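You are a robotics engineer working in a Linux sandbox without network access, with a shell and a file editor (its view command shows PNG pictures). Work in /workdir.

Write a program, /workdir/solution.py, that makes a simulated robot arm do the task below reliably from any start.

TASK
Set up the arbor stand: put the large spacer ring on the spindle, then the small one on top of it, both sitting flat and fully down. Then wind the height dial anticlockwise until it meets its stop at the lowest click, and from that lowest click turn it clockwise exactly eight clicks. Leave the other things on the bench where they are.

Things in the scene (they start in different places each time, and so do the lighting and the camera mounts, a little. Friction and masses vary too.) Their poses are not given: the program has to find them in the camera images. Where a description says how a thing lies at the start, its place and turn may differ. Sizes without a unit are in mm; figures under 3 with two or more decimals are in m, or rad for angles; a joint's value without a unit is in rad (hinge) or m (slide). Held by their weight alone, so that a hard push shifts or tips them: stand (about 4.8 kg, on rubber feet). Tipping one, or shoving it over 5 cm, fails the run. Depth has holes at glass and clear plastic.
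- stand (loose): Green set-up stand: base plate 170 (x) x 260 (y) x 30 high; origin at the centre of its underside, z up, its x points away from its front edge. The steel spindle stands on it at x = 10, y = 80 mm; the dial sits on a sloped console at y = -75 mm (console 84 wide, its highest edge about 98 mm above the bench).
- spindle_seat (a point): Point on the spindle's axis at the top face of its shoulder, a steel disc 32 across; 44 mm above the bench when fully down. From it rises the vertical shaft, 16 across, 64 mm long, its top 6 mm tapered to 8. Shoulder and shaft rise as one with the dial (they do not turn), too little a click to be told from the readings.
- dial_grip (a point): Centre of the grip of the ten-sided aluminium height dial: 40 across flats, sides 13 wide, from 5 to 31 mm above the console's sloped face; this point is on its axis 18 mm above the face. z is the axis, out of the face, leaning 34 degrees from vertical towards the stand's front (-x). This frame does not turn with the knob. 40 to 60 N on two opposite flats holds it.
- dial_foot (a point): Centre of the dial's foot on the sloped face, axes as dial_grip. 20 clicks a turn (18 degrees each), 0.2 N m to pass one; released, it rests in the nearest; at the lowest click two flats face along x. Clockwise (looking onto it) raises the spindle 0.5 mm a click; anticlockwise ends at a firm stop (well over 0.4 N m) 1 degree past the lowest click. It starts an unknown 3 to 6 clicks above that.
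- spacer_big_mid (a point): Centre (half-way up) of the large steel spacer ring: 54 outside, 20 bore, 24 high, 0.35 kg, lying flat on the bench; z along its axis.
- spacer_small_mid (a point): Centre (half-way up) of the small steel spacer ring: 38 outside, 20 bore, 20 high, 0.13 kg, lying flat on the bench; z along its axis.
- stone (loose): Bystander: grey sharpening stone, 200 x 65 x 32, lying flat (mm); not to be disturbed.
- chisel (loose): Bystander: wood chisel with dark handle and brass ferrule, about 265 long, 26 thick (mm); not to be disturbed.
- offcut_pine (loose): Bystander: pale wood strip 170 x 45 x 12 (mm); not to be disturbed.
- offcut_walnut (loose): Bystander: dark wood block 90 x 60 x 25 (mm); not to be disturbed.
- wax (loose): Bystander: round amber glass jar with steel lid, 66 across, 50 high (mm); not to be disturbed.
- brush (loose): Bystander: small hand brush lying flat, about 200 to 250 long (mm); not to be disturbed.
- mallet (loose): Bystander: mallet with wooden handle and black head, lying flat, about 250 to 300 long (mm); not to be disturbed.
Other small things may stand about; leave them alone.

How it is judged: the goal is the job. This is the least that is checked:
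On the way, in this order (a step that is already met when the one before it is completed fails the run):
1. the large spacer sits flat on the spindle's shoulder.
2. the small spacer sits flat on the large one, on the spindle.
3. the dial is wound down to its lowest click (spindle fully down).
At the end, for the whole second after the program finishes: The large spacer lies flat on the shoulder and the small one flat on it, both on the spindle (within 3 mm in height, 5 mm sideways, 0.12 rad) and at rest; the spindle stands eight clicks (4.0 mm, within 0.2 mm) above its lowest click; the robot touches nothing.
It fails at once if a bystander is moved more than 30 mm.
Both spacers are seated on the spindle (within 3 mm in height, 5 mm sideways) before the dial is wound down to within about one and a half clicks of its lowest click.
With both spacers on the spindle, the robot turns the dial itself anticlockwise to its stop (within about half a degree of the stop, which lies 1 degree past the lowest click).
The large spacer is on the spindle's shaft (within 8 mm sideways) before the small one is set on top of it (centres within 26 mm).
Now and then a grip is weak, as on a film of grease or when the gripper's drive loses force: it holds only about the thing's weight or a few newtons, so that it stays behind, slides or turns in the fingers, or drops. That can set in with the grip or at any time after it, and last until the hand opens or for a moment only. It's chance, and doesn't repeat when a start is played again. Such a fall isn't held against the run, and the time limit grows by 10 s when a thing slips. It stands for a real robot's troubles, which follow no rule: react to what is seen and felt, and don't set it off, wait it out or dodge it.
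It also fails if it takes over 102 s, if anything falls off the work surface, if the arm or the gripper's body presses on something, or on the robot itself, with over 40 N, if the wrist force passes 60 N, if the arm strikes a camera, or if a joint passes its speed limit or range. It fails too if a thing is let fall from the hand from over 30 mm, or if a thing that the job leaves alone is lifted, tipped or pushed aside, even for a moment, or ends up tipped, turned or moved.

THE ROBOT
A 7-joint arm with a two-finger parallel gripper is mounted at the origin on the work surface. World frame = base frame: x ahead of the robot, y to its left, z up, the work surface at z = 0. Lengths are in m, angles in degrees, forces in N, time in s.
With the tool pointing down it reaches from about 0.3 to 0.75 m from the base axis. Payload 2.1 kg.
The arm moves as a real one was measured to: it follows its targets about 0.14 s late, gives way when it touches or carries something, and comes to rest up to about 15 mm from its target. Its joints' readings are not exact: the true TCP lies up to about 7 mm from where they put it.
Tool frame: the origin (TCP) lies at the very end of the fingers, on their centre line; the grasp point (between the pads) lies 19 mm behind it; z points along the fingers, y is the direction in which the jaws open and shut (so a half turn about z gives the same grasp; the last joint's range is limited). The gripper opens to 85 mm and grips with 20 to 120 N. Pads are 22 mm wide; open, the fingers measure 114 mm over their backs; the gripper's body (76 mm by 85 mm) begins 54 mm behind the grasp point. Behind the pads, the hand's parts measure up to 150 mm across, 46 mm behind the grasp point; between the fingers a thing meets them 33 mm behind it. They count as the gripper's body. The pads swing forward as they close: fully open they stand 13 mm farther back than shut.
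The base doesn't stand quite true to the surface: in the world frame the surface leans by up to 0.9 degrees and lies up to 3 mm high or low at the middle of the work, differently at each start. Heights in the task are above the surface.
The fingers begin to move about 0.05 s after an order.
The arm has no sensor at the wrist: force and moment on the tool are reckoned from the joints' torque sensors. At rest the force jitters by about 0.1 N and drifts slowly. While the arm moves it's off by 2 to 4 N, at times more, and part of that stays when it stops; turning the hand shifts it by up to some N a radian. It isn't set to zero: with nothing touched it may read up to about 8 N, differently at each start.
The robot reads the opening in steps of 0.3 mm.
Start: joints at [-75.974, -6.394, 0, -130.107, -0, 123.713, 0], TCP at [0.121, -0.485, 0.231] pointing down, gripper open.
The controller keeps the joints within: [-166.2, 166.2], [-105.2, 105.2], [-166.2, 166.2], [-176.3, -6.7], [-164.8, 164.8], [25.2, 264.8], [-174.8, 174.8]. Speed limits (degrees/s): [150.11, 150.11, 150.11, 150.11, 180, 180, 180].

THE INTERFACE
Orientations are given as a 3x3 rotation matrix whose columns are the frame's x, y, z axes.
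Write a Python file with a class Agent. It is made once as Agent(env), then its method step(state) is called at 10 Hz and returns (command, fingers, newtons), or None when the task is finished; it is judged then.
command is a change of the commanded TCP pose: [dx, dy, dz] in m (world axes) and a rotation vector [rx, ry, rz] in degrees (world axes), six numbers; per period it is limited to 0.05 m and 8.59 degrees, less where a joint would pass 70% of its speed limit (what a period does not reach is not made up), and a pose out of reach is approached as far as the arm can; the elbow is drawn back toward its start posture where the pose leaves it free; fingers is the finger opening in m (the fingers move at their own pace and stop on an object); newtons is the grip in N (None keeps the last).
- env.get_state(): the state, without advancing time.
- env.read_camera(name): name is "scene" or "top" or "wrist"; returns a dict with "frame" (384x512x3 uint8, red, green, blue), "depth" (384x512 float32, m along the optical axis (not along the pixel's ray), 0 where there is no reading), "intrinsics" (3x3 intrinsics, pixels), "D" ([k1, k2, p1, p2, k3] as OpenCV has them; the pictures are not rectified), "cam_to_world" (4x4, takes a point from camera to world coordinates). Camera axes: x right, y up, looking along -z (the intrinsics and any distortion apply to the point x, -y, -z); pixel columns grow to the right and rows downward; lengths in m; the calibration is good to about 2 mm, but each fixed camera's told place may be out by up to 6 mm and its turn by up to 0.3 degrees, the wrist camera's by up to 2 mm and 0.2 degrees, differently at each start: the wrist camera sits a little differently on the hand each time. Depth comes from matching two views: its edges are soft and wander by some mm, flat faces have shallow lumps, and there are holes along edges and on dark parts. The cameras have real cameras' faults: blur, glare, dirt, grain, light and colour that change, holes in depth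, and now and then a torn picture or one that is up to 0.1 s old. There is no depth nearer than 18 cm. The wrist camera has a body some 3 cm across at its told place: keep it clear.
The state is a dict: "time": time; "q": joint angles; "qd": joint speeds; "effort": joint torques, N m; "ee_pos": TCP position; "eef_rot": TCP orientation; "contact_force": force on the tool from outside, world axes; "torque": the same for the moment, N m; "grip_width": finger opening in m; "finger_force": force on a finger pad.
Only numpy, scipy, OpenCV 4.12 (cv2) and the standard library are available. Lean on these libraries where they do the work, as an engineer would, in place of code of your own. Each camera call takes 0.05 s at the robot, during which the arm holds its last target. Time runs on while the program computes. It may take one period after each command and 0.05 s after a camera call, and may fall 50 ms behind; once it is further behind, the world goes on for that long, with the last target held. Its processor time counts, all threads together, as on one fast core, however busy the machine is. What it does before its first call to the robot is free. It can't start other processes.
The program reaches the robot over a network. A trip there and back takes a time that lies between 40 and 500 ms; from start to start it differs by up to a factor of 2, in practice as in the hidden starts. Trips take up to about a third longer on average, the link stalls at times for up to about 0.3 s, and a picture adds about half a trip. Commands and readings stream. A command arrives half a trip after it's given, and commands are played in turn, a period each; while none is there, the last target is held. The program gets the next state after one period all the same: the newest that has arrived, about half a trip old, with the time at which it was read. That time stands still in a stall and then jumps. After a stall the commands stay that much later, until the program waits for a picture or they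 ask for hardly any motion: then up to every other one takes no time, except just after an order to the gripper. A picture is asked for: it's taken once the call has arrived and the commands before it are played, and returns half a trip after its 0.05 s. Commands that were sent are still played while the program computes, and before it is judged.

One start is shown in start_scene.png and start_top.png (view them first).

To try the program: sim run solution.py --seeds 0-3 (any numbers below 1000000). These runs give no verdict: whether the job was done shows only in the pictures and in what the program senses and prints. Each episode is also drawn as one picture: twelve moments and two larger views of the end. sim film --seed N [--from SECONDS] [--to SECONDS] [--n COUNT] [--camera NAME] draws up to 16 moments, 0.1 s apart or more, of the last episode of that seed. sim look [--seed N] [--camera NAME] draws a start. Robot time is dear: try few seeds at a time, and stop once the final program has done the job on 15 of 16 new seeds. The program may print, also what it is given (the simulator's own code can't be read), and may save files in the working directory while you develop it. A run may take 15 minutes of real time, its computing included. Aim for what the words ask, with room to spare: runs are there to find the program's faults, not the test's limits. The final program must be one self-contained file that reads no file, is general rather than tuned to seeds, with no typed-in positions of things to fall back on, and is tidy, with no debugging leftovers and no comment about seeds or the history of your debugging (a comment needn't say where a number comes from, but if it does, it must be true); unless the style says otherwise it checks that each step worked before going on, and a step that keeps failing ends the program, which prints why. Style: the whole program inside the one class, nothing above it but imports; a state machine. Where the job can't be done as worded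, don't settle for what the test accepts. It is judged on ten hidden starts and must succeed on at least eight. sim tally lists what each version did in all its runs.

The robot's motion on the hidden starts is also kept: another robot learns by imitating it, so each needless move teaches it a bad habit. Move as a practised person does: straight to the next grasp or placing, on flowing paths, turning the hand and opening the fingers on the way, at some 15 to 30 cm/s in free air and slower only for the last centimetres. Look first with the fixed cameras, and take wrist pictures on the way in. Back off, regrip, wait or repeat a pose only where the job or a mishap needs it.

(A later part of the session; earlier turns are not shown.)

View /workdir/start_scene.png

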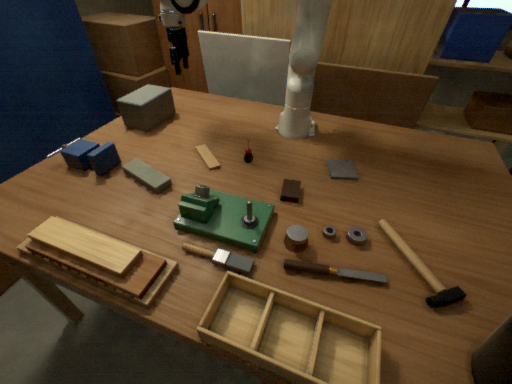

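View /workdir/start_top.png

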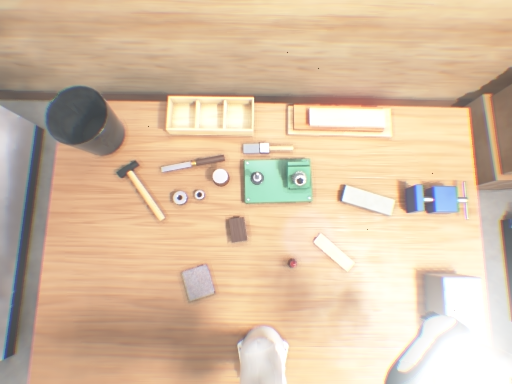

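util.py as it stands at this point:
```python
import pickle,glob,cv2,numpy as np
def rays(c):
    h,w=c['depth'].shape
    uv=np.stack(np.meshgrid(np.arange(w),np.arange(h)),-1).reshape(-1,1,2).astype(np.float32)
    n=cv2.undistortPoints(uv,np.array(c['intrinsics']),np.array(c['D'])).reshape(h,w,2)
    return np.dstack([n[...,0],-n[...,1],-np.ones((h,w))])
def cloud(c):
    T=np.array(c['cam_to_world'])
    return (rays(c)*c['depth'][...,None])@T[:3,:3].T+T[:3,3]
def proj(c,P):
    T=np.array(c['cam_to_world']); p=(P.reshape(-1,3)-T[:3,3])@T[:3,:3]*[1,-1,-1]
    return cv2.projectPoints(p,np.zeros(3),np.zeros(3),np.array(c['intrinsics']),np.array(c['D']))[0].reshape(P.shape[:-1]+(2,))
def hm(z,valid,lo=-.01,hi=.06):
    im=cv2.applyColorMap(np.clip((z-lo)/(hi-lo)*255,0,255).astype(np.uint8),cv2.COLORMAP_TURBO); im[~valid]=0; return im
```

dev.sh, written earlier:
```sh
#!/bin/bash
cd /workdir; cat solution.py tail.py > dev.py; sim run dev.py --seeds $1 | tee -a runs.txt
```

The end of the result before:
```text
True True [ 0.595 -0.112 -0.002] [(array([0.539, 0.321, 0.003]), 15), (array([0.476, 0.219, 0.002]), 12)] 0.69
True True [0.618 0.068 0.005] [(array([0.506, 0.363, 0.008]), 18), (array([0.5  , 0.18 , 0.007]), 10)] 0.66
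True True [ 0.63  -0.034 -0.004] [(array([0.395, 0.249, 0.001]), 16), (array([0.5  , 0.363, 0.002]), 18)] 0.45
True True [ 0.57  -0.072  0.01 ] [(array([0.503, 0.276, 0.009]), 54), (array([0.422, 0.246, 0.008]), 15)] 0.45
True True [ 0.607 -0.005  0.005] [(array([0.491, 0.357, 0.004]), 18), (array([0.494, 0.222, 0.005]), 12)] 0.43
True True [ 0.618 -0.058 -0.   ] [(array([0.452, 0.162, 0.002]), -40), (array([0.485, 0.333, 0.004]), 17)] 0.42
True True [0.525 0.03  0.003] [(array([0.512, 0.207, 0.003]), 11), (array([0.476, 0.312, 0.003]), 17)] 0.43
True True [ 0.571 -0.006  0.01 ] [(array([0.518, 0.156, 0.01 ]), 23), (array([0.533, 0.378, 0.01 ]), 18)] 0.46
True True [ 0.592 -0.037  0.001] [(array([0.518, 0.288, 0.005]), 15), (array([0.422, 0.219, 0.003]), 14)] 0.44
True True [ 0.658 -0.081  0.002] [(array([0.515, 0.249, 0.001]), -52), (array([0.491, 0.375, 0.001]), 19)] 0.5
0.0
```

```bash
cd /workdir; ./dev.sh 0-1
```

```text
seed 0: ran (43.85 s, 0.58 s of it while the program computed)
  peaks (forces smoothed over 0.04 s; joint_speed as a share of its limit): {'wrist_N': 15.44, 'joint_speed': 0.69}
  printed:
      4.9 s  ring score 1.00 moved [-8.   2.5]
     10.2 s  spindle n 335 res 0.33 moved [-2.5  4.9  7.5]
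     10.2 s  in hand [-0.3  0.   4.5] -> [-1.1 -0.8  2.5] [0.6 0.7 0.7 0.6 0.5 0.4 0.4 0.3 0.3 0.3 0.3]
     15.2 s  large ring: 1.4 mm from its seat, pressing 5.1 N
     17.9 s  ring score 1.00 moved [-4.2  7.8]
     24.1 s  spindle n 476 res 0.47 moved [ 0.5 -0.  -0.1]
     24.1 s  seated? n 2753 [-1.3 -0.8 -0.3]
     24.1 s  in hand [-1.3  0.   2.9] -> [-2.1 -0.8  0.9] [0.6 0.6 0.6 0.6 0.5 0.4 0.4 0.4 0.4 0.4 0.4]
     29.3 s  small ring: 5.0 mm from its seat, pressing 4.2 N
     32.5 s  dial area 1762 moved [ 1.9 -7.7  2.8] [-0.1 -0.3  0.4]
     33.1 s  dial area 1388 moved [-0.3 -3.   0.7] [-0.1 -0.3  0.6]
     33.1 s  seated? n 434 [-1.4 -1.  -0.7]
     33.1 s  flats [0.3 0.2]
     35.9 s  dial gripped at -72, width 38.6
     37.7 s  probe -18: -15.1
     41.1 s  goal -162: -161.3
     42.3 s  dial area 1820 moved [-5.6  6.2 -4.9] [0.3 0.2 0.2]
     42.3 s  flats [0.3 0.5]
     42.3 s  flats 18.0
    data/r_25636_5124.pkl
seed 1: ran (9.72 s, 0.33 s of it while the program computed)
  peaks (forces smoothed over 0.04 s; joint_speed as a share of its limit): {'wrist_N': 10.51, 'joint_speed': 0.24}
  printed:
      5.2 s  ring score 1.00 moved [ 5.9 -2.9]
      8.3 s  the large ring slipped out; trying again
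      8.3 s  GIVING UP: search
    data/r_25556_5122.pkl
seed 0 drawn, picture: /workdir/pics/film_14_0.png
seed 1 drawn, picture: /workdir/pics/film_14_1.png
2 run
```

```bash
cd /workdir; cat > lg.py <<'E'
from util import *
import sys
from scipy.spatial.transform import Rotation as Rot
np.set_printoptions(precision=1,suppress=True,linewidth=220,formatter={'float':lambda x:'%5.1f'%x})
log,pics=pickle.load(open(glob.glob('data/r_*%s*'%sys.argv[1])[0],'rb'))
t0,t1=float(sys.argv[2]),float(sys.argv[3]); k=int(sys.argv[4]) if len(sys.argv)>4 else 1
for st,name,p,R,trim,op,rs,sp in log[::k]:
    if t0<=st['time']<=t1:
      if 'dial' in name or 'wind' in name or 'withdraw' in name:
        print('%.2f %-9s'%(st['time'],name[:9]),(st['ee_pos']-p)*1000,'F',st['contact_force'],'spin %.1f %.1f tz %.2f e7 %.2f'%(rs,sp,-st['torque']@st['eef_rot'][:,2],st['effort'][6]),'q',st['q'][4:],'w %.1f f %.0f'%(st['grip_width']*1000,st['finger_force']))
      else:
        print('%.2f %-9s'%(st['time'],name[:9]),p*1000,(st['ee_pos']-p)*1000,'trim',trim[:3]*1000,Rot.from_matrix(st['eef_rot']@R.T).as_rotvec(degrees=True),'F',st['contact_force'],'w %.1f f %.0f'%(st['grip_width']*1000,st['finger_force']))
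ims=[c['frame'][...,::-1] for n,_,_,c,_ in pics if n=='wrist'][1:13]
while len(ims)%3: ims.append(ims[0]*0)
cv2.imwrite('pics/w.png',np.vstack([np.hstack(ims[i:i+3]) for i in range(0,len(ims),3)]))
E
python3 lg.py 5122 5 9; python3 lg.py 5124 3.5 16
```

```bash
cd /workdir; python3 lg.py 5124 26 44
```

View /workdir/pics/w.png

View /workdir/pics/film_14_1.png

```text
5.07 reach_rin [506.0 363.0  93.1] [ -4.8 -13.8   5.6] trim [  8.1  -3.0  -0.3] [  0.5   1.1  -0.2] F [  1.0   2.8  -1.1] w 73.9 f 0
5.17 grip_ring [506.4 362.8  90.3] [ -1.9  -9.3  -0.4] trim [  8.2  -1.8   0.9] [  0.4   1.5  -0.3] F [  0.9   3.9  -0.1] w 73.9 f 0
5.50 grip_ring [507.5 362.2  82.2] [  4.2  -4.8   6.0] trim [  7.0  -0.7   1.9] [ -0.0   0.7  -0.1] F [ -0.0   2.0  -1.5] w 73.9 f 0
5.60 grip_ring [509.1 361.4  68.6] [  2.9  -3.4  19.9] trim [  5.8   0.3   2.8] [ -0.0   0.7  -0.1] F [ -0.4   2.5  -1.4] w 73.9 f 0
5.70 grip_ring [510.6 360.7  49.9] [  1.7  -3.2  38.0] trim [  4.7   1.4   3.3] [ -0.3   0.6  -0.1] F [ -0.3   2.5  -0.9] w 73.9 f 0
5.80 grip_ring [511.4 360.3  33.9] [  1.8  -3.2  52.5] trim [  3.5   2.5   3.0] [ -0.6   0.3  -0.1] F [  0.4   2.1  -0.1] w 73.9 f 0
5.90 grip_ring [511.7 360.1  23.4] [  2.9  -2.3  58.1] trim [  2.3   3.3   2.8] [ -0.6  -0.0  -0.0] F [ -0.1   3.8   1.0] w 73.9 f 0
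6.00 grip_ring [511.8 360.1  18.1] [  3.8  -0.9  52.0] trim [  1.1   3.8   2.7] [ -0.5  -0.2  -0.0] F [  0.4   2.6   1.1] w 73.9 f 0
6.10 grip_ring [511.9 360.1  14.3] [  3.7   0.1  38.9] trim [  0.0   3.9   2.6] [ -0.3  -0.2  -0.0] F [  0.5   3.7  -1.1] w 73.9 f 0
6.20 grip_ring [511.9 360.1  10.4] [  2.6   0.5  25.1] trim [ -0.6   3.8   2.5] [ -0.2  -0.0  -0.0] F [ -0.1   4.1  -0.3] w 73.9 f 0
6.30 grip_ring [511.9 360.1   8.0] [  1.1   0.5  13.9] trim [ -0.9   3.8   2.5] [ -0.2   0.1   0.0] F [  0.6   3.9  -1.2] w 73.9 f 0
6.40 grip_ring [511.9 360.1   8.0] [  0.3   0.4   6.2] trim [ -0.9   3.7   2.5] [ -0.3   0.1   0.1] F [  0.1   3.3   0.2] w 73.9 f 0
6.50 grip_ring [511.9 360.1   8.0] [  0.3   0.3   3.1] trim [ -1.0   3.6   2.5] [ -0.4  -0.0   0.2] F [  2.2   2.8  -0.3] w 73.9 f 0
6.59 grip_ring [511.9 360.1   8.0] [  0.7   0.5   2.2] trim [ -1.1   3.5   2.5] [ -0.5  -0.2   0.1] F [  2.3   3.5  -0.2] w 73.9 f 0
6.70 grip_ring [511.9 360.1   8.0] [  0.9   0.8   1.8] trim [ -1.3   3.3   2.5] [ -0.5  -0.3  -0.0] F [  1.3   3.4   0.5] w 73.9 f 0
6.80 grip_ring [511.9 360.1   8.0] [  1.1   1.1   1.5] trim [ -1.5   3.1   2.5] [ -0.4  -0.3  -0.3] F [  1.9   3.2   0.2] w 73.9 f 0
6.90 grip_ring [511.9 360.1   8.0] [  1.1   1.4   1.2] trim [ -1.7   2.8   2.5] [ -0.4  -0.3  -0.6] F [  1.7   3.5  -0.2] w 73.9 f 0
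7.00 grip_ring [511.9 360.1   8.0] [  1.2   1.5   0.9] trim [ -2.0   2.5   2.4] [ -0.3  -0.3  -0.9] F [  2.6   3.4   0.6] w 73.9 f 0
7.10 grip_ring [511.9 360.1   8.0] [  1.2   1.5   0.6] trim [ -2.2   2.2   2.2] [ -0.3  -0.3  -1.1] F [  1.8   2.5   0.2] w 73.9 f 0
7.20 grip_ring [511.9 360.1   8.0] [  1.1   1.5   0.4] trim [ -2.2   2.2   2.2] [ -0.2  -0.2  -1.1] F [  1.4   2.3   0.2] w 73.9 f 0
7.30 grip_ring [511.9 360.1   8.0] [  1.2   1.4   0.2] trim [ -2.2   2.2   2.2] [ -0.1  -0.1  -1.0] F [  0.9   2.5   0.0] w 73.9 f 0
7.39 grip_ring [511.9 360.1   8.0] [  1.2   1.2  -0.0] trim [ -2.2   2.2   2.2] [ -0.1  -0.1  -0.9] F [  0.9   2.3   0.4] w 72.6 f 0
7.50 grip_ring [511.9 360.1   8.0] [  1.4   1.0  -0.3] trim [ -2.2   2.2   2.2] [ -0.0  -0.0  -0.8] F [  0.1   3.1   0.4] w 57.5 f 0
7.60 grip_ring [511.9 360.1   8.0] [  1.9   1.6   1.0] trim [ -2.2   2.2   2.2] [  0.1  -0.1  -0.8] F [  1.3   3.4  -2.9] w 51.1 f 67
7.70 carry_rin [511.9 360.1  10.9] [  1.2   1.2  -2.8] trim [ -2.5   2.0   2.2] [  0.0  -0.1  -0.7] F [  1.0   1.8   1.5] w 51.1 f 68
7.80 carry_rin [511.9 360.1  19.6] [  1.2   1.2 -11.5] trim [ -2.7   1.7   2.2] [  0.0  -0.0  -0.7] F [  2.1   3.1  -2.1] w 51.4 f 51
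7.90 carry_rin [511.9 360.1  34.0] [  1.1   1.1 -26.3] trim [ -2.9   1.5   2.2] [  0.0  -0.0  -0.7] F [  1.8   2.5   0.4] w 52.4 f 8
8.00 carry_rin [511.9 360.1  54.3] [  1.1   1.1 -46.7] trim [ -3.1   1.3   2.3] [  0.0  -0.0  -0.6] F [  2.6   2.5  -0.6] w 52.4 f 7
8.10 carry_rin [512.4 358.9  79.2] [  1.0   2.7 -70.5] trim [ -3.4   1.0   2.3] [  0.1  -0.1  -0.5] F [  1.3   1.9  -1.9] w 52.4 f 7
8.20 carry_rin [514.5 353.6 100.5] [  0.2   8.4 -86.0] trim [ -4.0   0.6   2.3] [  0.3  -0.2  -0.4] F [  0.8   3.2  -4.3] w 52.4 f 6
8.30 search    [514.5 353.6 100.5] [  1.2   8.5 -72.4] trim [ -4.0   0.6   2.3] [  0.3  -0.2  -0.3] F [  1.4   2.4  -4.3] w 48.4 f 0
3.51 reach_rin [484.8 109.7 166.8] [-23.1 -89.6  12.2] trim [  6.5  -5.6  -0.9] [  0.4  -0.1 -13.3] F [ -4.4  -0.1  -5.7] w 73.9 f 0
3.61 reach_rin [490.7 136.6 162.7] [-22.6 -91.1  12.9] trim [  6.9  -5.8  -0.7] [  0.3  -0.0 -12.4] F [ -5.3  -1.7  -6.7] w 73.9 f 0
3.70 reach_rin [496.6 163.6 158.6] [-22.8 -94.5  14.1] trim [  7.3  -6.0  -0.6] [  0.1   0.0 -11.6] F [ -4.9  -1.2  -5.5] w 73.9 f 0
3.81 reach_rin [502.6 190.5 154.5] [-22.1 -93.6  14.7] trim [  7.6  -5.9  -0.7] [  0.1  -0.0  -9.9] F [ -5.3  -2.2  -5.7] w 73.9 f 0
3.91 reach_rin [508.5 217.5 150.4] [-21.9 -94.9  15.4] trim [  7.8  -5.7  -0.9] [  0.0   0.0  -8.2] F [ -5.6  -1.6  -5.5] w 73.9 f 0
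4.00 reach_rin [514.6 244.2 145.4] [-22.4 -98.2  17.2] trim [  8.0  -5.4  -1.2] [  0.0   0.0  -7.0] F [ -6.2  -1.4  -5.3] w 73.9 f 0
4.10 reach_rin [521.5 269.4 135.8] [-22.8 -97.4  23.0] trim [  8.0  -5.1  -1.6] [  0.1  -0.1  -5.7] F [ -6.1  -3.5  -5.3] w 73.9 f 0
4.21 reach_rin [528.6 290.8 122.0] [-22.7 -89.2  32.2] trim [  7.9  -4.9  -1.9] [  0.2  -0.2  -4.3] F [ -4.9  -2.7  -5.8] w 73.9 f 0
4.30 reach_rin [534.4 305.4 108.3] [-22.7 -78.0  41.3] trim [  7.8  -4.7  -2.1] [  0.4  -0.4  -3.1] F [ -5.3  -2.9  -6.5] w 73.9 f 0
4.41 reach_rin [538.6 314.5  97.3] [-20.0 -58.6  44.2] trim [  7.6  -4.6  -2.3] [  0.6  -0.5  -1.7] F [ -6.7  -2.0  -5.1] w 73.9 f 0
4.51 reach_rin [541.2 319.4  90.3] [-16.5 -41.2  39.7] trim [  7.6  -4.6  -2.3] [  0.7  -0.3  -0.9] F [ -6.5  -2.9  -3.9] w 73.9 f 0
4.60 reach_rin [542.0 321.0  87.9] [-12.6 -27.4  28.7] trim [  7.7  -4.3  -1.9] [  0.7   0.2  -0.5] F [ -6.3  -2.0  -3.9] w 73.9 f 0
4.71 reach_rin [542.0 321.0  87.9] [ -7.7 -15.8  12.5] trim [  8.1  -3.6  -1.2] [  0.6   0.8  -0.3] F [ -5.4  -2.0  -3.4] w 73.9 f 0
4.81 reach_rin [542.0 321.0  87.9] [ -3.9 -10.0   0.7] trim [  8.5  -2.4  -0.2] [  0.5   1.3  -0.3] F [ -6.3  -2.0  -4.6] w 73.9 f 0
4.91 grip_ring [541.3 321.2  85.5] [  0.2  -7.6  -3.4] trim [  8.6  -1.2   1.0] [  0.3   1.5  -0.3] F [ -6.4  -2.1  -5.3] w 73.9 f 0
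5.19 grip_ring [539.5 321.6  78.3] [  8.2  -4.9   4.7] trim [  7.4  -0.3   2.0] [ -0.1   0.7  -0.0] F [ -7.7  -3.8  -4.7] w 73.9 f 0
5.29 grip_ring [537.2 322.2  66.2] [ 10.9  -5.0  17.0] trim [  6.2   0.4   2.9] [ -0.2   0.6   0.0] F [ -7.1  -3.3  -5.0] w 73.9 f 0
5.38 grip_ring [535.1 322.8  49.6] [ 12.9  -5.8  32.9] trim [  5.0   1.2   3.5] [ -0.7   0.8   0.1] F [ -6.7  -2.4  -4.6] w 73.9 f 0
5.49 grip_ring [534.2 323.1  35.7] [ 14.0  -4.9  44.5] trim [  3.8   1.9   3.9] [ -1.1   0.8   0.1] F [ -5.4  -3.4  -4.0] w 73.9 f 0
5.58 grip_ring [533.9 323.3  26.8] [ 13.1  -2.8  47.1] trim [  2.6   2.1   4.3] [ -1.0   0.5   0.1] F [ -5.8  -2.6  -3.4] w 73.9 f 0
5.68 grip_ring [533.9 323.4  22.4] [ 10.2  -0.3  38.7] trim [  1.4   2.0   4.4] [ -0.7   0.1   0.1] F [ -6.0  -3.3  -4.3] w 73.9 f 0
5.79 grip_ring [533.9 323.4  18.7] [  6.0   0.8  25.6] trim [  0.4   1.7   4.5] [ -0.5  -0.0   0.1] F [ -5.3  -1.6  -5.1] w 73.9 f 0
5.89 grip_ring [533.9 323.4  15.1] [  3.2   0.5  16.4] trim [ -0.2   1.6   4.5] [ -0.4   0.0   0.2] F [ -5.1  -2.6  -5.2] w 73.9 f 0
5.99 grip_ring [534.0 323.5  12.8] [  2.4  -0.4  10.8] trim [ -0.7   1.6   4.5] [ -0.5   0.1   0.2] F [ -5.8  -0.9  -4.4] w 73.9 f 0
6.09 grip_ring [534.0 323.5  12.8] [  2.5  -0.9   7.2] trim [ -1.2   1.8   4.5] [ -0.5   0.0   0.1] F [ -5.6  -0.9  -5.8] w 73.9 f 0
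6.18 grip_ring [534.0 323.5  12.8] [  2.6  -0.9   5.6] trim [ -1.7   2.0   4.5] [ -0.5  -0.1  -0.1] F [ -5.3  -1.4  -4.6] w 73.9 f 0
6.28 grip_ring [534.0 323.5  12.8] [  2.5  -0.7   4.7] trim [ -2.2   2.1   4.5] [ -0.4  -0.1  -0.4] F [ -5.3  -1.9  -5.1] w 73.9 f 0
6.38 grip_ring [534.0 323.5  12.8] [  2.0  -0.1   4.0] trim [ -2.7   2.1   4.5] [ -0.4  -0.1  -0.6] F [ -4.8  -1.9  -4.1] w 73.9 f 0
6.49 grip_ring [534.0 323.5  12.8] [  1.6   0.5   3.4] trim [ -3.0   2.0   4.5] [ -0.3  -0.1  -0.8] F [ -5.3  -2.2  -3.8] w 73.9 f 0
6.59 grip_ring [534.0 323.5  12.8] [  1.2   1.0   2.9] trim [ -3.2   1.8   4.4] [ -0.2  -0.1  -1.0] F [ -5.5  -2.1  -4.1] w 73.9 f 0
6.68 grip_ring [534.0 323.5  12.8] [  0.9   1.3   2.5] trim [ -3.4   1.5   3.8] [ -0.1  -0.1  -1.1] F [ -5.4  -1.7  -4.3] w 73.9 f 0
6.79 grip_ring [534.0 323.5  12.8] [  0.7   1.5   2.1] trim [ -3.6   1.3   3.4] [ -0.1  -0.1  -0.9] F [ -6.0  -1.7  -4.4] w 73.9 f 0
6.88 grip_ring [534.0 323.5  12.8] [  0.7   1.3   1.7] trim [ -3.7   1.0   3.1] [ -0.0  -0.0  -0.8] F [ -5.7  -1.1  -4.7] w 73.9 f 0
6.98 grip_ring [534.0 323.5  12.8] [  0.6   1.0   1.3] trim [ -3.7   1.0   3.1] [ -0.0  -0.0  -0.6] F [ -6.3  -1.3  -4.3] w 73.9 f 0
7.08 grip_ring [534.0 323.5  12.8] [  0.6   0.6   0.8] trim [ -3.7   1.0   3.1] [  0.0   0.0  -0.4] F [ -6.0  -1.5  -4.6] w 73.9 f 0
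7.18 grip_ring [534.0 323.5  12.8] [  0.5   0.4   0.3] trim [ -3.7   1.0   3.1] [  0.0   0.0  -0.3] F [ -5.9  -1.0  -4.1] w 65.9 f 0
7.29 grip_ring [534.0 323.5  12.8] [  0.7   0.4   0.6] trim [ -3.7   1.0   3.1] [  0.0  -0.0  -0.3] F [ -4.7  -1.5 -10.2] w 51.1 f 66
7.39 grip_ring [534.0 323.5  12.8] [  0.3   0.3   0.6] trim [ -3.7   1.0   3.1] [  0.0   0.0  -0.2] F [ -5.1  -2.3  -7.0] w 51.1 f 67
7.49 carry_rin [534.0 323.5  15.7] [  0.2   0.3  -2.4] trim [ -3.8   0.9   3.0] [  0.0   0.0  -0.2] F [ -5.9  -3.2  -2.0] w 51.1 f 68
7.59 carry_rin [534.0 323.5  24.5] [  0.2   0.3 -11.1] trim [ -3.8   0.9   2.9] [  0.0   0.0  -0.2] F [ -5.8  -3.0  -2.1] w 51.1 f 68
7.69 carry_rin [534.0 323.5  39.0] [  0.2   0.3 -25.6] trim [ -3.9   0.8   2.8] [  0.0   0.0  -0.2] F [ -5.0  -2.5  -3.9] w 51.1 f 68
7.78 carry_rin [534.0 323.3  59.3] [  0.3   0.5 -45.8] trim [ -3.9   0.7   2.8] [  0.1   0.0  -0.2] F [ -4.5  -2.0  -8.4] w 51.1 f 67
7.89 carry_rin [534.5 320.0  83.0] [ -0.1   4.3 -68.4] trim [ -4.0   0.6   2.8] [  0.2   0.0  -0.1] F [ -4.8  -2.1 -10.4] w 51.1 f 67
7.98 carry_rin [535.8 312.1 102.5] [ -1.2  12.4 -82.0] trim [ -4.1   0.3   2.8] [  0.2   0.1  -0.1] F [ -5.8  -2.2 -11.5] w 51.1 f 67
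8.09 carry_rin [537.9 298.5 118.4] [ -2.9  25.5 -81.7] trim [ -4.3   0.2   2.8] [  0.1   0.2  -0.1] F [ -5.8  -0.9 -11.7] w 51.1 f 67
8.19 carry_rin [540.8 280.3 129.0] [ -4.2  41.4 -69.4] trim [ -4.8   0.5   2.8] [  0.0   0.1  -0.0] F [ -5.8  -1.7 -11.0] w 51.1 f 67
8.29 carry_rin [544.2 258.6 134.4] [ -4.7  57.5 -49.7] trim [ -5.8   1.1   3.1] [ -0.1  -0.1   0.1] F [ -6.4  -1.6  -9.1] w 51.1 f 67
8.38 carry_rin [548.4 232.4 136.0] [ -5.6  74.6 -31.0] trim [ -7.0   1.3   3.5] [ -0.2  -0.4   0.2] F [ -6.9   0.8  -8.6] w 51.1 f 67
8.49 carry_rin [552.7 205.2 137.0] [ -6.6  84.6 -15.6] trim [ -8.2   1.4   3.9] [ -0.3  -0.7   0.2] F [ -6.0   0.8  -8.3] w 51.1 f 67
8.59 carry_rin [557.0 178.0 137.9] [ -8.0  89.7  -9.6] trim [ -9.4   1.3   4.7] [ -0.4  -0.7   0.2] F [ -6.1   0.4  -9.0] w 51.1 f 67
8.68 carry_rin [561.4 150.8 138.9] [ -9.9  92.0  -9.3] trim [-10.3   1.3   5.8] [ -0.5  -0.4   0.2] F [ -6.4   0.1  -9.3] w 51.1 f 67
8.79 carry_rin [565.7 123.6 139.8] [-11.6  86.9 -11.2] trim [-10.8   1.3   7.0] [ -0.6   0.1   0.1] F [ -6.3  -0.2  -9.3] w 51.1 f 67
8.89 carry_rin [570.0  96.4 140.7] [-13.1  84.2 -12.6] trim [-10.8   1.3   8.2] [ -0.6   0.4  -0.0] F [ -6.3  -0.4  -9.3] w 51.1 f 67
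8.98 carry_rin [574.3  69.2 141.7] [-14.4  85.1 -12.6] trim [-10.7   1.4   9.4] [ -0.6   0.5  -0.1] F [ -6.4  -0.4  -8.8] w 51.1 f 67
9.08 carry_rin [578.6  42.0 142.6] [-15.1  84.5 -11.4] trim [-10.4   1.5  10.6] [ -0.5   0.4  -0.1] F [ -6.8  -0.4  -8.9] w 51.1 f 67
9.18 carry_rin [582.9  14.8 143.6] [-15.6  84.5  -9.7] trim [ -9.9   1.6  11.8] [ -0.3   0.2  -0.1] F [ -6.2  -1.2  -8.0] w 51.1 f 67
9.28 carry_rin [587.3 -12.4 144.5] [-15.9  84.5  -7.9] trim [ -9.5   1.7  12.8] [ -0.2   0.0  -0.1] F [ -5.3  -0.9  -8.6] w 51.1 f 67
9.39 carry_rin [591.6 -39.6 145.4] [-17.1  82.0  -6.7] trim [ -8.7   1.9  13.6] [ -0.1  -0.1  -0.1] F [ -6.5  -0.1  -9.2] w 51.1 f 67
9.45 carry_rin [595.6 -65.2 146.3] [-20.2  91.6  -6.9] trim [ -7.6   2.1  14.3] [ -0.1  -0.2  -0.1] F [ -5.4  -0.8  -8.8] w 51.1 f 67
9.59 carry_rin [598.8 -85.3 147.0] [-22.1  73.1  -5.0] trim [ -6.4   2.4  14.8] [  0.0  -0.1  -0.0] F [ -5.7  -0.4  -9.4] w 51.1 f 67
9.69 carry_rin [601.1 -99.7 147.5] [-23.2  61.1  -1.2] trim [ -5.2   2.8  14.6] [  0.1  -0.1  -0.0] F [ -5.6  -1.2 -10.1] w 51.1 f 67
9.78 carry_rin [602.5 -108.3 147.8] [-22.6  47.1   3.3] trim [ -4.0   3.3  13.6] [  0.2  -0.2  -0.1] F [ -6.2  -1.9  -9.0] w 51.1 f 67
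9.88 carry_rin [602.9 -111.1 147.9] [-20.2  29.1   7.2] trim [ -2.8   3.7  12.4] [  0.2  -0.3  -0.1] F [ -6.8  -2.4  -8.5] w 51.1 f 67
9.98 carry_rin [602.9 -111.1 147.9] [-16.9  13.8   8.7] trim [ -1.6   4.1  11.2] [  0.2  -0.3  -0.1] F [ -6.1  -2.4  -9.0] w 51.1 f 67
10.09 carry_rin [602.9 -111.1 147.9] [-13.6   4.2   7.6] trim [ -0.4   4.4  10.0] [  0.1  -0.3  -0.1] F [ -6.0  -0.5  -7.6] w 51.1 f 67
10.19 thread_ri [601.5 -110.7 146.3] [ -9.7   0.7   6.8] trim [  0.8   4.7   9.0] [  0.0  -0.1  -0.1] F [ -6.2  -2.0  -8.2] w 51.1 f 67
10.55 thread_ri [597.7 -109.5 141.2] [ -1.0   3.9   6.7] trim [  1.9   4.9   9.0] [  0.1   0.1   0.4] F [ -6.8  -1.9  -8.5] w 51.1 f 67
10.65 thread_ri [593.6 -108.2 132.5] [  3.2   2.6  15.3] trim [  2.9   5.1   8.9] [  0.1   0.1   0.4] F [ -6.5  -2.3  -8.1] w 51.1 f 67
10.74 thread_ri [592.4 -107.8 126.1] [  4.2   2.5  21.0] trim [  4.1   4.5   9.1] [  0.1   0.2   0.4] F [ -6.5  -2.0  -7.4] w 51.1 f 67
10.85 thread_ri [592.4 -107.8 123.9] [  3.4   3.4  20.3] trim [  4.5   3.4   8.5] [  0.2   0.4   0.4] F [ -6.0  -1.8  -6.3] w 51.1 f 67
10.94 thread_ri [592.4 -107.8 123.9] [  2.6   4.3  15.3] trim [  4.7   2.3   8.2] [  0.3   0.6   0.5] F [ -5.8  -2.0  -8.1] w 51.1 f 67
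11.05 thread_ri [592.4 -107.8 123.9] [  1.9   4.7   7.8] trim [  4.5   1.3   8.2] [  0.3   0.7   0.5] F [ -5.7  -2.2  -7.7] w 51.1 f 67
11.15 thread_ri [592.4 -107.8 123.9] [  1.7   4.3   2.4] trim [  4.2   0.4   8.2] [  0.3   0.7   0.5] F [ -6.5  -2.0  -8.5] w 51.1 f 67
11.25 thread_ri [592.4 -107.8 123.9] [  2.0   3.2  -0.2] trim [  3.8  -0.2   8.3] [  0.3   0.7   0.4] F [ -6.8  -1.9  -8.4] w 51.1 f 67
11.34 thread_ri [592.4 -107.8 123.9] [  2.5   2.1  -0.5] trim [  3.3  -0.6   8.4] [  0.3   0.6   0.3] F [ -7.4  -1.0  -8.7] w 51.1 f 67
11.45 thread_ri [592.4 -107.8 123.9] [  3.2   0.9  -0.3] trim [  2.6  -0.8   8.4] [  0.3   0.4   0.2] F [ -6.5  -1.0  -9.0] w 51.1 f 67
11.54 thread_ri [592.4 -107.8 123.9] [  3.7   0.1  -0.3] trim [  1.9  -0.8   8.5] [  0.3   0.2   0.1] F [ -6.2  -0.5  -8.7] w 51.1 f 67
11.65 thread_ri [592.4 -107.8 123.9] [  3.8  -0.3  -0.8] trim [  1.1  -0.8   8.6] [  0.3   0.1   0.0] F [ -6.4  -0.6  -8.2] w 51.1 f 67
11.75 thread_ri [592.4 -107.8 123.9] [  3.7  -0.4  -1.4] trim [  0.4  -0.7   8.9] [  0.4   0.0   0.0] F [ -5.7  -1.3  -8.3] w 51.1 f 67
11.85 thread_ri [592.4 -107.8 123.9] [  3.5  -0.1  -2.1] trim [ -0.3  -0.7   9.3] [  0.4  -0.0   0.0] F [ -5.3  -1.5  -8.6] w 51.1 f 67
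11.94 thread_ri [592.4 -107.8 123.9] [  3.3   0.2  -2.6] trim [ -1.0  -0.7   9.9] [  0.4  -0.0   0.0] F [ -4.6  -1.3  -8.4] w 51.1 f 67
12.05 thread_ri [592.4 -107.8 123.9] [  3.1   0.5  -3.2] trim [ -1.6  -0.8  10.5] [  0.5  -0.0   0.0] F [ -5.1  -2.1  -8.8] w 51.1 f 67
12.14 thread_ri [592.4 -107.8 123.9] [  2.9   0.8  -3.4] trim [ -2.2  -0.9  11.2] [  0.5  -0.0   0.0] F [ -4.8  -2.2  -8.6] w 51.1 f 67
12.25 thread_ri [592.4 -107.8 123.9] [  2.9   1.0  -3.7] trim [ -2.7  -1.1  11.9] [  0.6  -0.0   0.0] F [ -5.2  -1.8  -8.4] w 51.1 f 67
12.34 thread_ri [592.4 -107.8 123.9] [  2.8   1.2  -3.7] trim [ -3.3  -1.4  12.6] [  0.6  -0.0   0.0] F [ -5.5  -1.7  -8.3] w 51.1 f 67
12.45 thread_ri [592.4 -107.8 123.9] [  2.7   1.3  -3.4] trim [ -3.8  -1.6  13.3] [  0.6  -0.1   0.0] F [ -5.5  -1.8  -8.8] w 51.1 f 67
12.55 thread_ri [592.4 -107.8 123.9] [  2.4   1.2  -2.8] trim [ -4.3  -1.9  13.9] [  0.6  -0.1   0.1] F [ -4.7  -1.7  -8.7] w 51.1 f 67
12.65 thread_ri [592.4 -107.8 123.9] [  2.1   1.0  -2.0] trim [ -4.7  -2.1  14.3] [  0.5  -0.1   0.2] F [ -4.8  -1.5  -9.2] w 51.1 f 67
12.74 thread_ri [592.4 -107.8 123.9] [  1.6   0.7  -1.2] trim [ -5.1  -2.2  14.5] [  0.4  -0.1   0.3] F [ -4.8  -1.2  -9.3] w 51.1 f 67
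12.84 thread_ri [592.4 -107.8 121.0] [  1.1   0.4   2.4] trim [ -5.1  -2.2  14.5] [  0.3  -0.2   0.3] F [ -4.3  -1.4  -9.5] w 51.1 f 67
12.94 thread_ri [592.5 -107.7 113.5] [  0.6   0.2  10.4] trim [ -5.1  -2.2  14.5] [  0.2  -0.2   0.3] F [ -4.6  -2.2  -9.5] w 51.1 f 67
13.05 thread_ri [592.6 -107.7 105.7] [ -0.0   0.2  18.4] trim [ -5.1  -2.2  14.5] [  0.1  -0.1   0.2] F [ -4.0  -2.2  -9.1] w 51.1 f 67
13.15 thread_ri [592.7 -107.7  97.8] [ -0.8   0.3  25.0] trim [ -5.1  -2.2  14.5] [  0.1  -0.1   0.2] F [ -4.0  -2.0  -8.4] w 51.1 f 67
13.25 thread_ri [592.8 -107.7  90.0] [ -2.3   0.6  29.8] trim [ -5.1  -2.2  14.5] [  0.1  -0.2   0.2] F [ -5.7  -2.7  -8.6] w 51.1 f 67
13.34 thread_ri [592.9 -107.6  82.1] [ -4.4   1.0  33.5] trim [ -5.1  -2.2  14.5] [  0.1  -0.3   0.2] F [ -6.6  -2.4  -6.2] w 51.1 f 67
13.45 thread_ri [593.0 -107.6  74.3] [ -3.1  -0.1  36.9] trim [ -5.1  -2.2  14.5] [ -0.1  -0.9   0.2] F [ -5.6  -1.5  -6.5] w 51.1 f 67
13.55 thread_ri [593.1 -107.6  66.4] [ -3.1  -0.2  38.0] trim [ -5.1  -2.2  14.5] [ -0.1  -1.0   0.2] F [ -4.0  -2.0  -7.4] w 51.1 f 67
13.65 thread_ri [593.1 -107.6  61.3] [ -3.1  -0.1  34.6] trim [ -5.1  -2.2  14.5] [ -0.1  -1.0   0.2] F [ -4.6  -3.5  -8.2] w 51.1 f 67
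13.75 thread_ri [593.2 -107.6  57.4] [ -3.0  -0.0  29.5] trim [ -5.1  -2.2  14.5] [ -0.2  -0.9   0.2] F [ -2.7  -2.2  -7.5] w 51.1 f 67
13.85 thread_ri [593.2 -107.5  53.5] [ -3.1   0.0  24.9] trim [ -5.1  -2.2  14.5] [ -0.2  -0.9   0.2] F [ -4.5  -1.7  -6.1] w 51.1 f 67
13.94 thread_ri [593.3 -107.5  50.9] [ -3.1   0.1  21.1] trim [ -5.1  -2.2  14.5] [ -0.2  -0.8   0.2] F [ -5.9  -2.2  -8.1] w 51.1 f 67
14.05 thread_ri [593.3 -107.5  50.9] [ -3.0   0.1  15.7] trim [ -5.1  -2.2  14.5] [ -0.2  -0.8   0.2] F [ -4.1  -1.5  -7.5] w 51.1 f 67
14.14 thread_ri [593.3 -107.5  50.9] [ -3.0   0.1  12.5] trim [ -5.1  -2.2  14.5] [ -0.2  -0.8   0.2] F [ -4.3  -1.7  -7.6] w 51.1 f 67
14.25 thread_ri [593.3 -107.5  50.9] [ -3.0   0.2  10.0] trim [ -5.1  -2.2  14.5] [ -0.2  -0.8   0.2] F [ -4.4  -2.1  -7.0] w 51.1 f 67
14.34 thread_ri [593.3 -107.5  49.9] [ -3.0   0.2  10.2] trim [ -5.1  -2.2  14.5] [ -0.2  -0.8   0.2] F [ -4.7  -2.6  -7.5] w 51.1 f 67
14.44 thread_ri [593.3 -107.5  48.9] [ -3.1   0.2  11.1] trim [ -5.1  -2.2  14.5] [ -0.2  -0.8   0.2] F [ -4.5  -2.7  -7.3] w 51.1 f 67
14.54 thread_ri [593.3 -107.5  47.9] [ -3.1   0.2  12.1] trim [ -5.1  -2.2  14.5] [ -0.2  -0.8   0.2] F [ -4.7  -2.7  -7.2] w 51.1 f 67
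14.65 thread_ri [593.3 -107.5  46.9] [ -3.1   0.2  13.1] trim [ -5.1  -2.2  14.5] [ -0.1  -0.8   0.2] F [ -4.7  -2.7  -7.4] w 51.1 f 67
14.75 thread_ri [593.3 -107.5  45.9] [ -3.1   0.2  13.8] trim [ -5.1  -2.2  14.5] [ -0.1  -0.8   0.2] F [ -4.8  -2.7  -7.5] w 51.1 f 67
14.85 thread_ri [593.3 -107.5  44.9] [ -3.1   0.2  14.0] trim [ -5.1  -2.2  14.5] [ -0.1  -0.8   0.2] F [ -4.4  -2.8  -7.3] w 51.1 f 67
14.95 thread_ri [593.3 -107.5  43.9] [ -3.1   0.2  13.9] trim [ -5.1  -2.2  14.5] [ -0.1  -0.8   0.2] F [ -4.2  -2.5  -7.5] w 51.1 f 67
15.05 thread_ri [593.3 -107.5  42.9] [ -3.1   0.2  13.8] trim [ -5.1  -2.2  14.5] [ -0.1  -0.8   0.2] F [ -4.6  -2.9  -6.8] w 51.1 f 67
15.14 thread_ri [593.4 -107.5  41.9] [ -3.1   0.2  13.7] trim [ -5.1  -2.2  14.5] [ -0.1  -0.8   0.2] F [ -5.5  -2.7  -6.9] w 51.1 f 67
15.24 thread_ri [593.4 -107.5  41.9] [ -3.1   0.2  13.4] trim [ -5.1  -2.2  14.5] [ -0.2  -0.8   0.2] F [ -6.7  -2.6  -3.0] w 51.1 f 67
15.35 thread_ri [593.4 -107.5  41.9] [ -3.1   0.2  13.4] trim [ -5.1  -2.2  14.5] [ -0.2  -0.8   0.2] F [ -6.7  -2.8  -2.7] w 51.1 f 67
15.45 reach_rin [593.4 -107.5  44.7] [ -3.3   0.3  10.3] trim [ -4.4  -2.3  13.3] [ -0.2  -0.7   0.2] F [ -6.5  -2.4  -3.8] w 59.1 f 0
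15.55 reach_rin [593.4 -107.5  53.1] [ -3.3   0.3   1.9] trim [ -3.8  -2.4  12.1] [ -0.1  -0.7   0.2] F [ -6.6  -2.9  -3.8] w 72.9 f 0
15.65 reach_rin [593.4 -107.5  67.1] [ -3.3   0.4 -12.0] trim [ -3.1  -2.4  10.9] [ -0.1  -0.7   0.2] F [ -6.1  -2.8  -4.0] w 73.9 f 0
15.74 reach_rin [593.4 -107.5  86.7] [ -3.3   0.4 -31.6] trim [ -2.5  -2.5   9.7] [ -0.1  -0.7   0.1] F [ -5.9  -2.5  -4.0] w 73.9 f 0
15.84 reach_rin [593.2 -107.0 110.9] [ -2.5  -0.1 -54.7] trim [ -1.9  -2.6   9.1] [ -0.1  -0.8   0.1] F [ -7.3  -2.5  -5.5] w 73.9 f 0
15.95 reach_rin [591.4 -101.9 131.5] [  0.3  -5.1 -68.2] trim [ -1.6  -2.7   9.1] [ -0.1  -0.6   0.2] F [ -6.4  -1.8  -7.8] w 73.9 f 0
```

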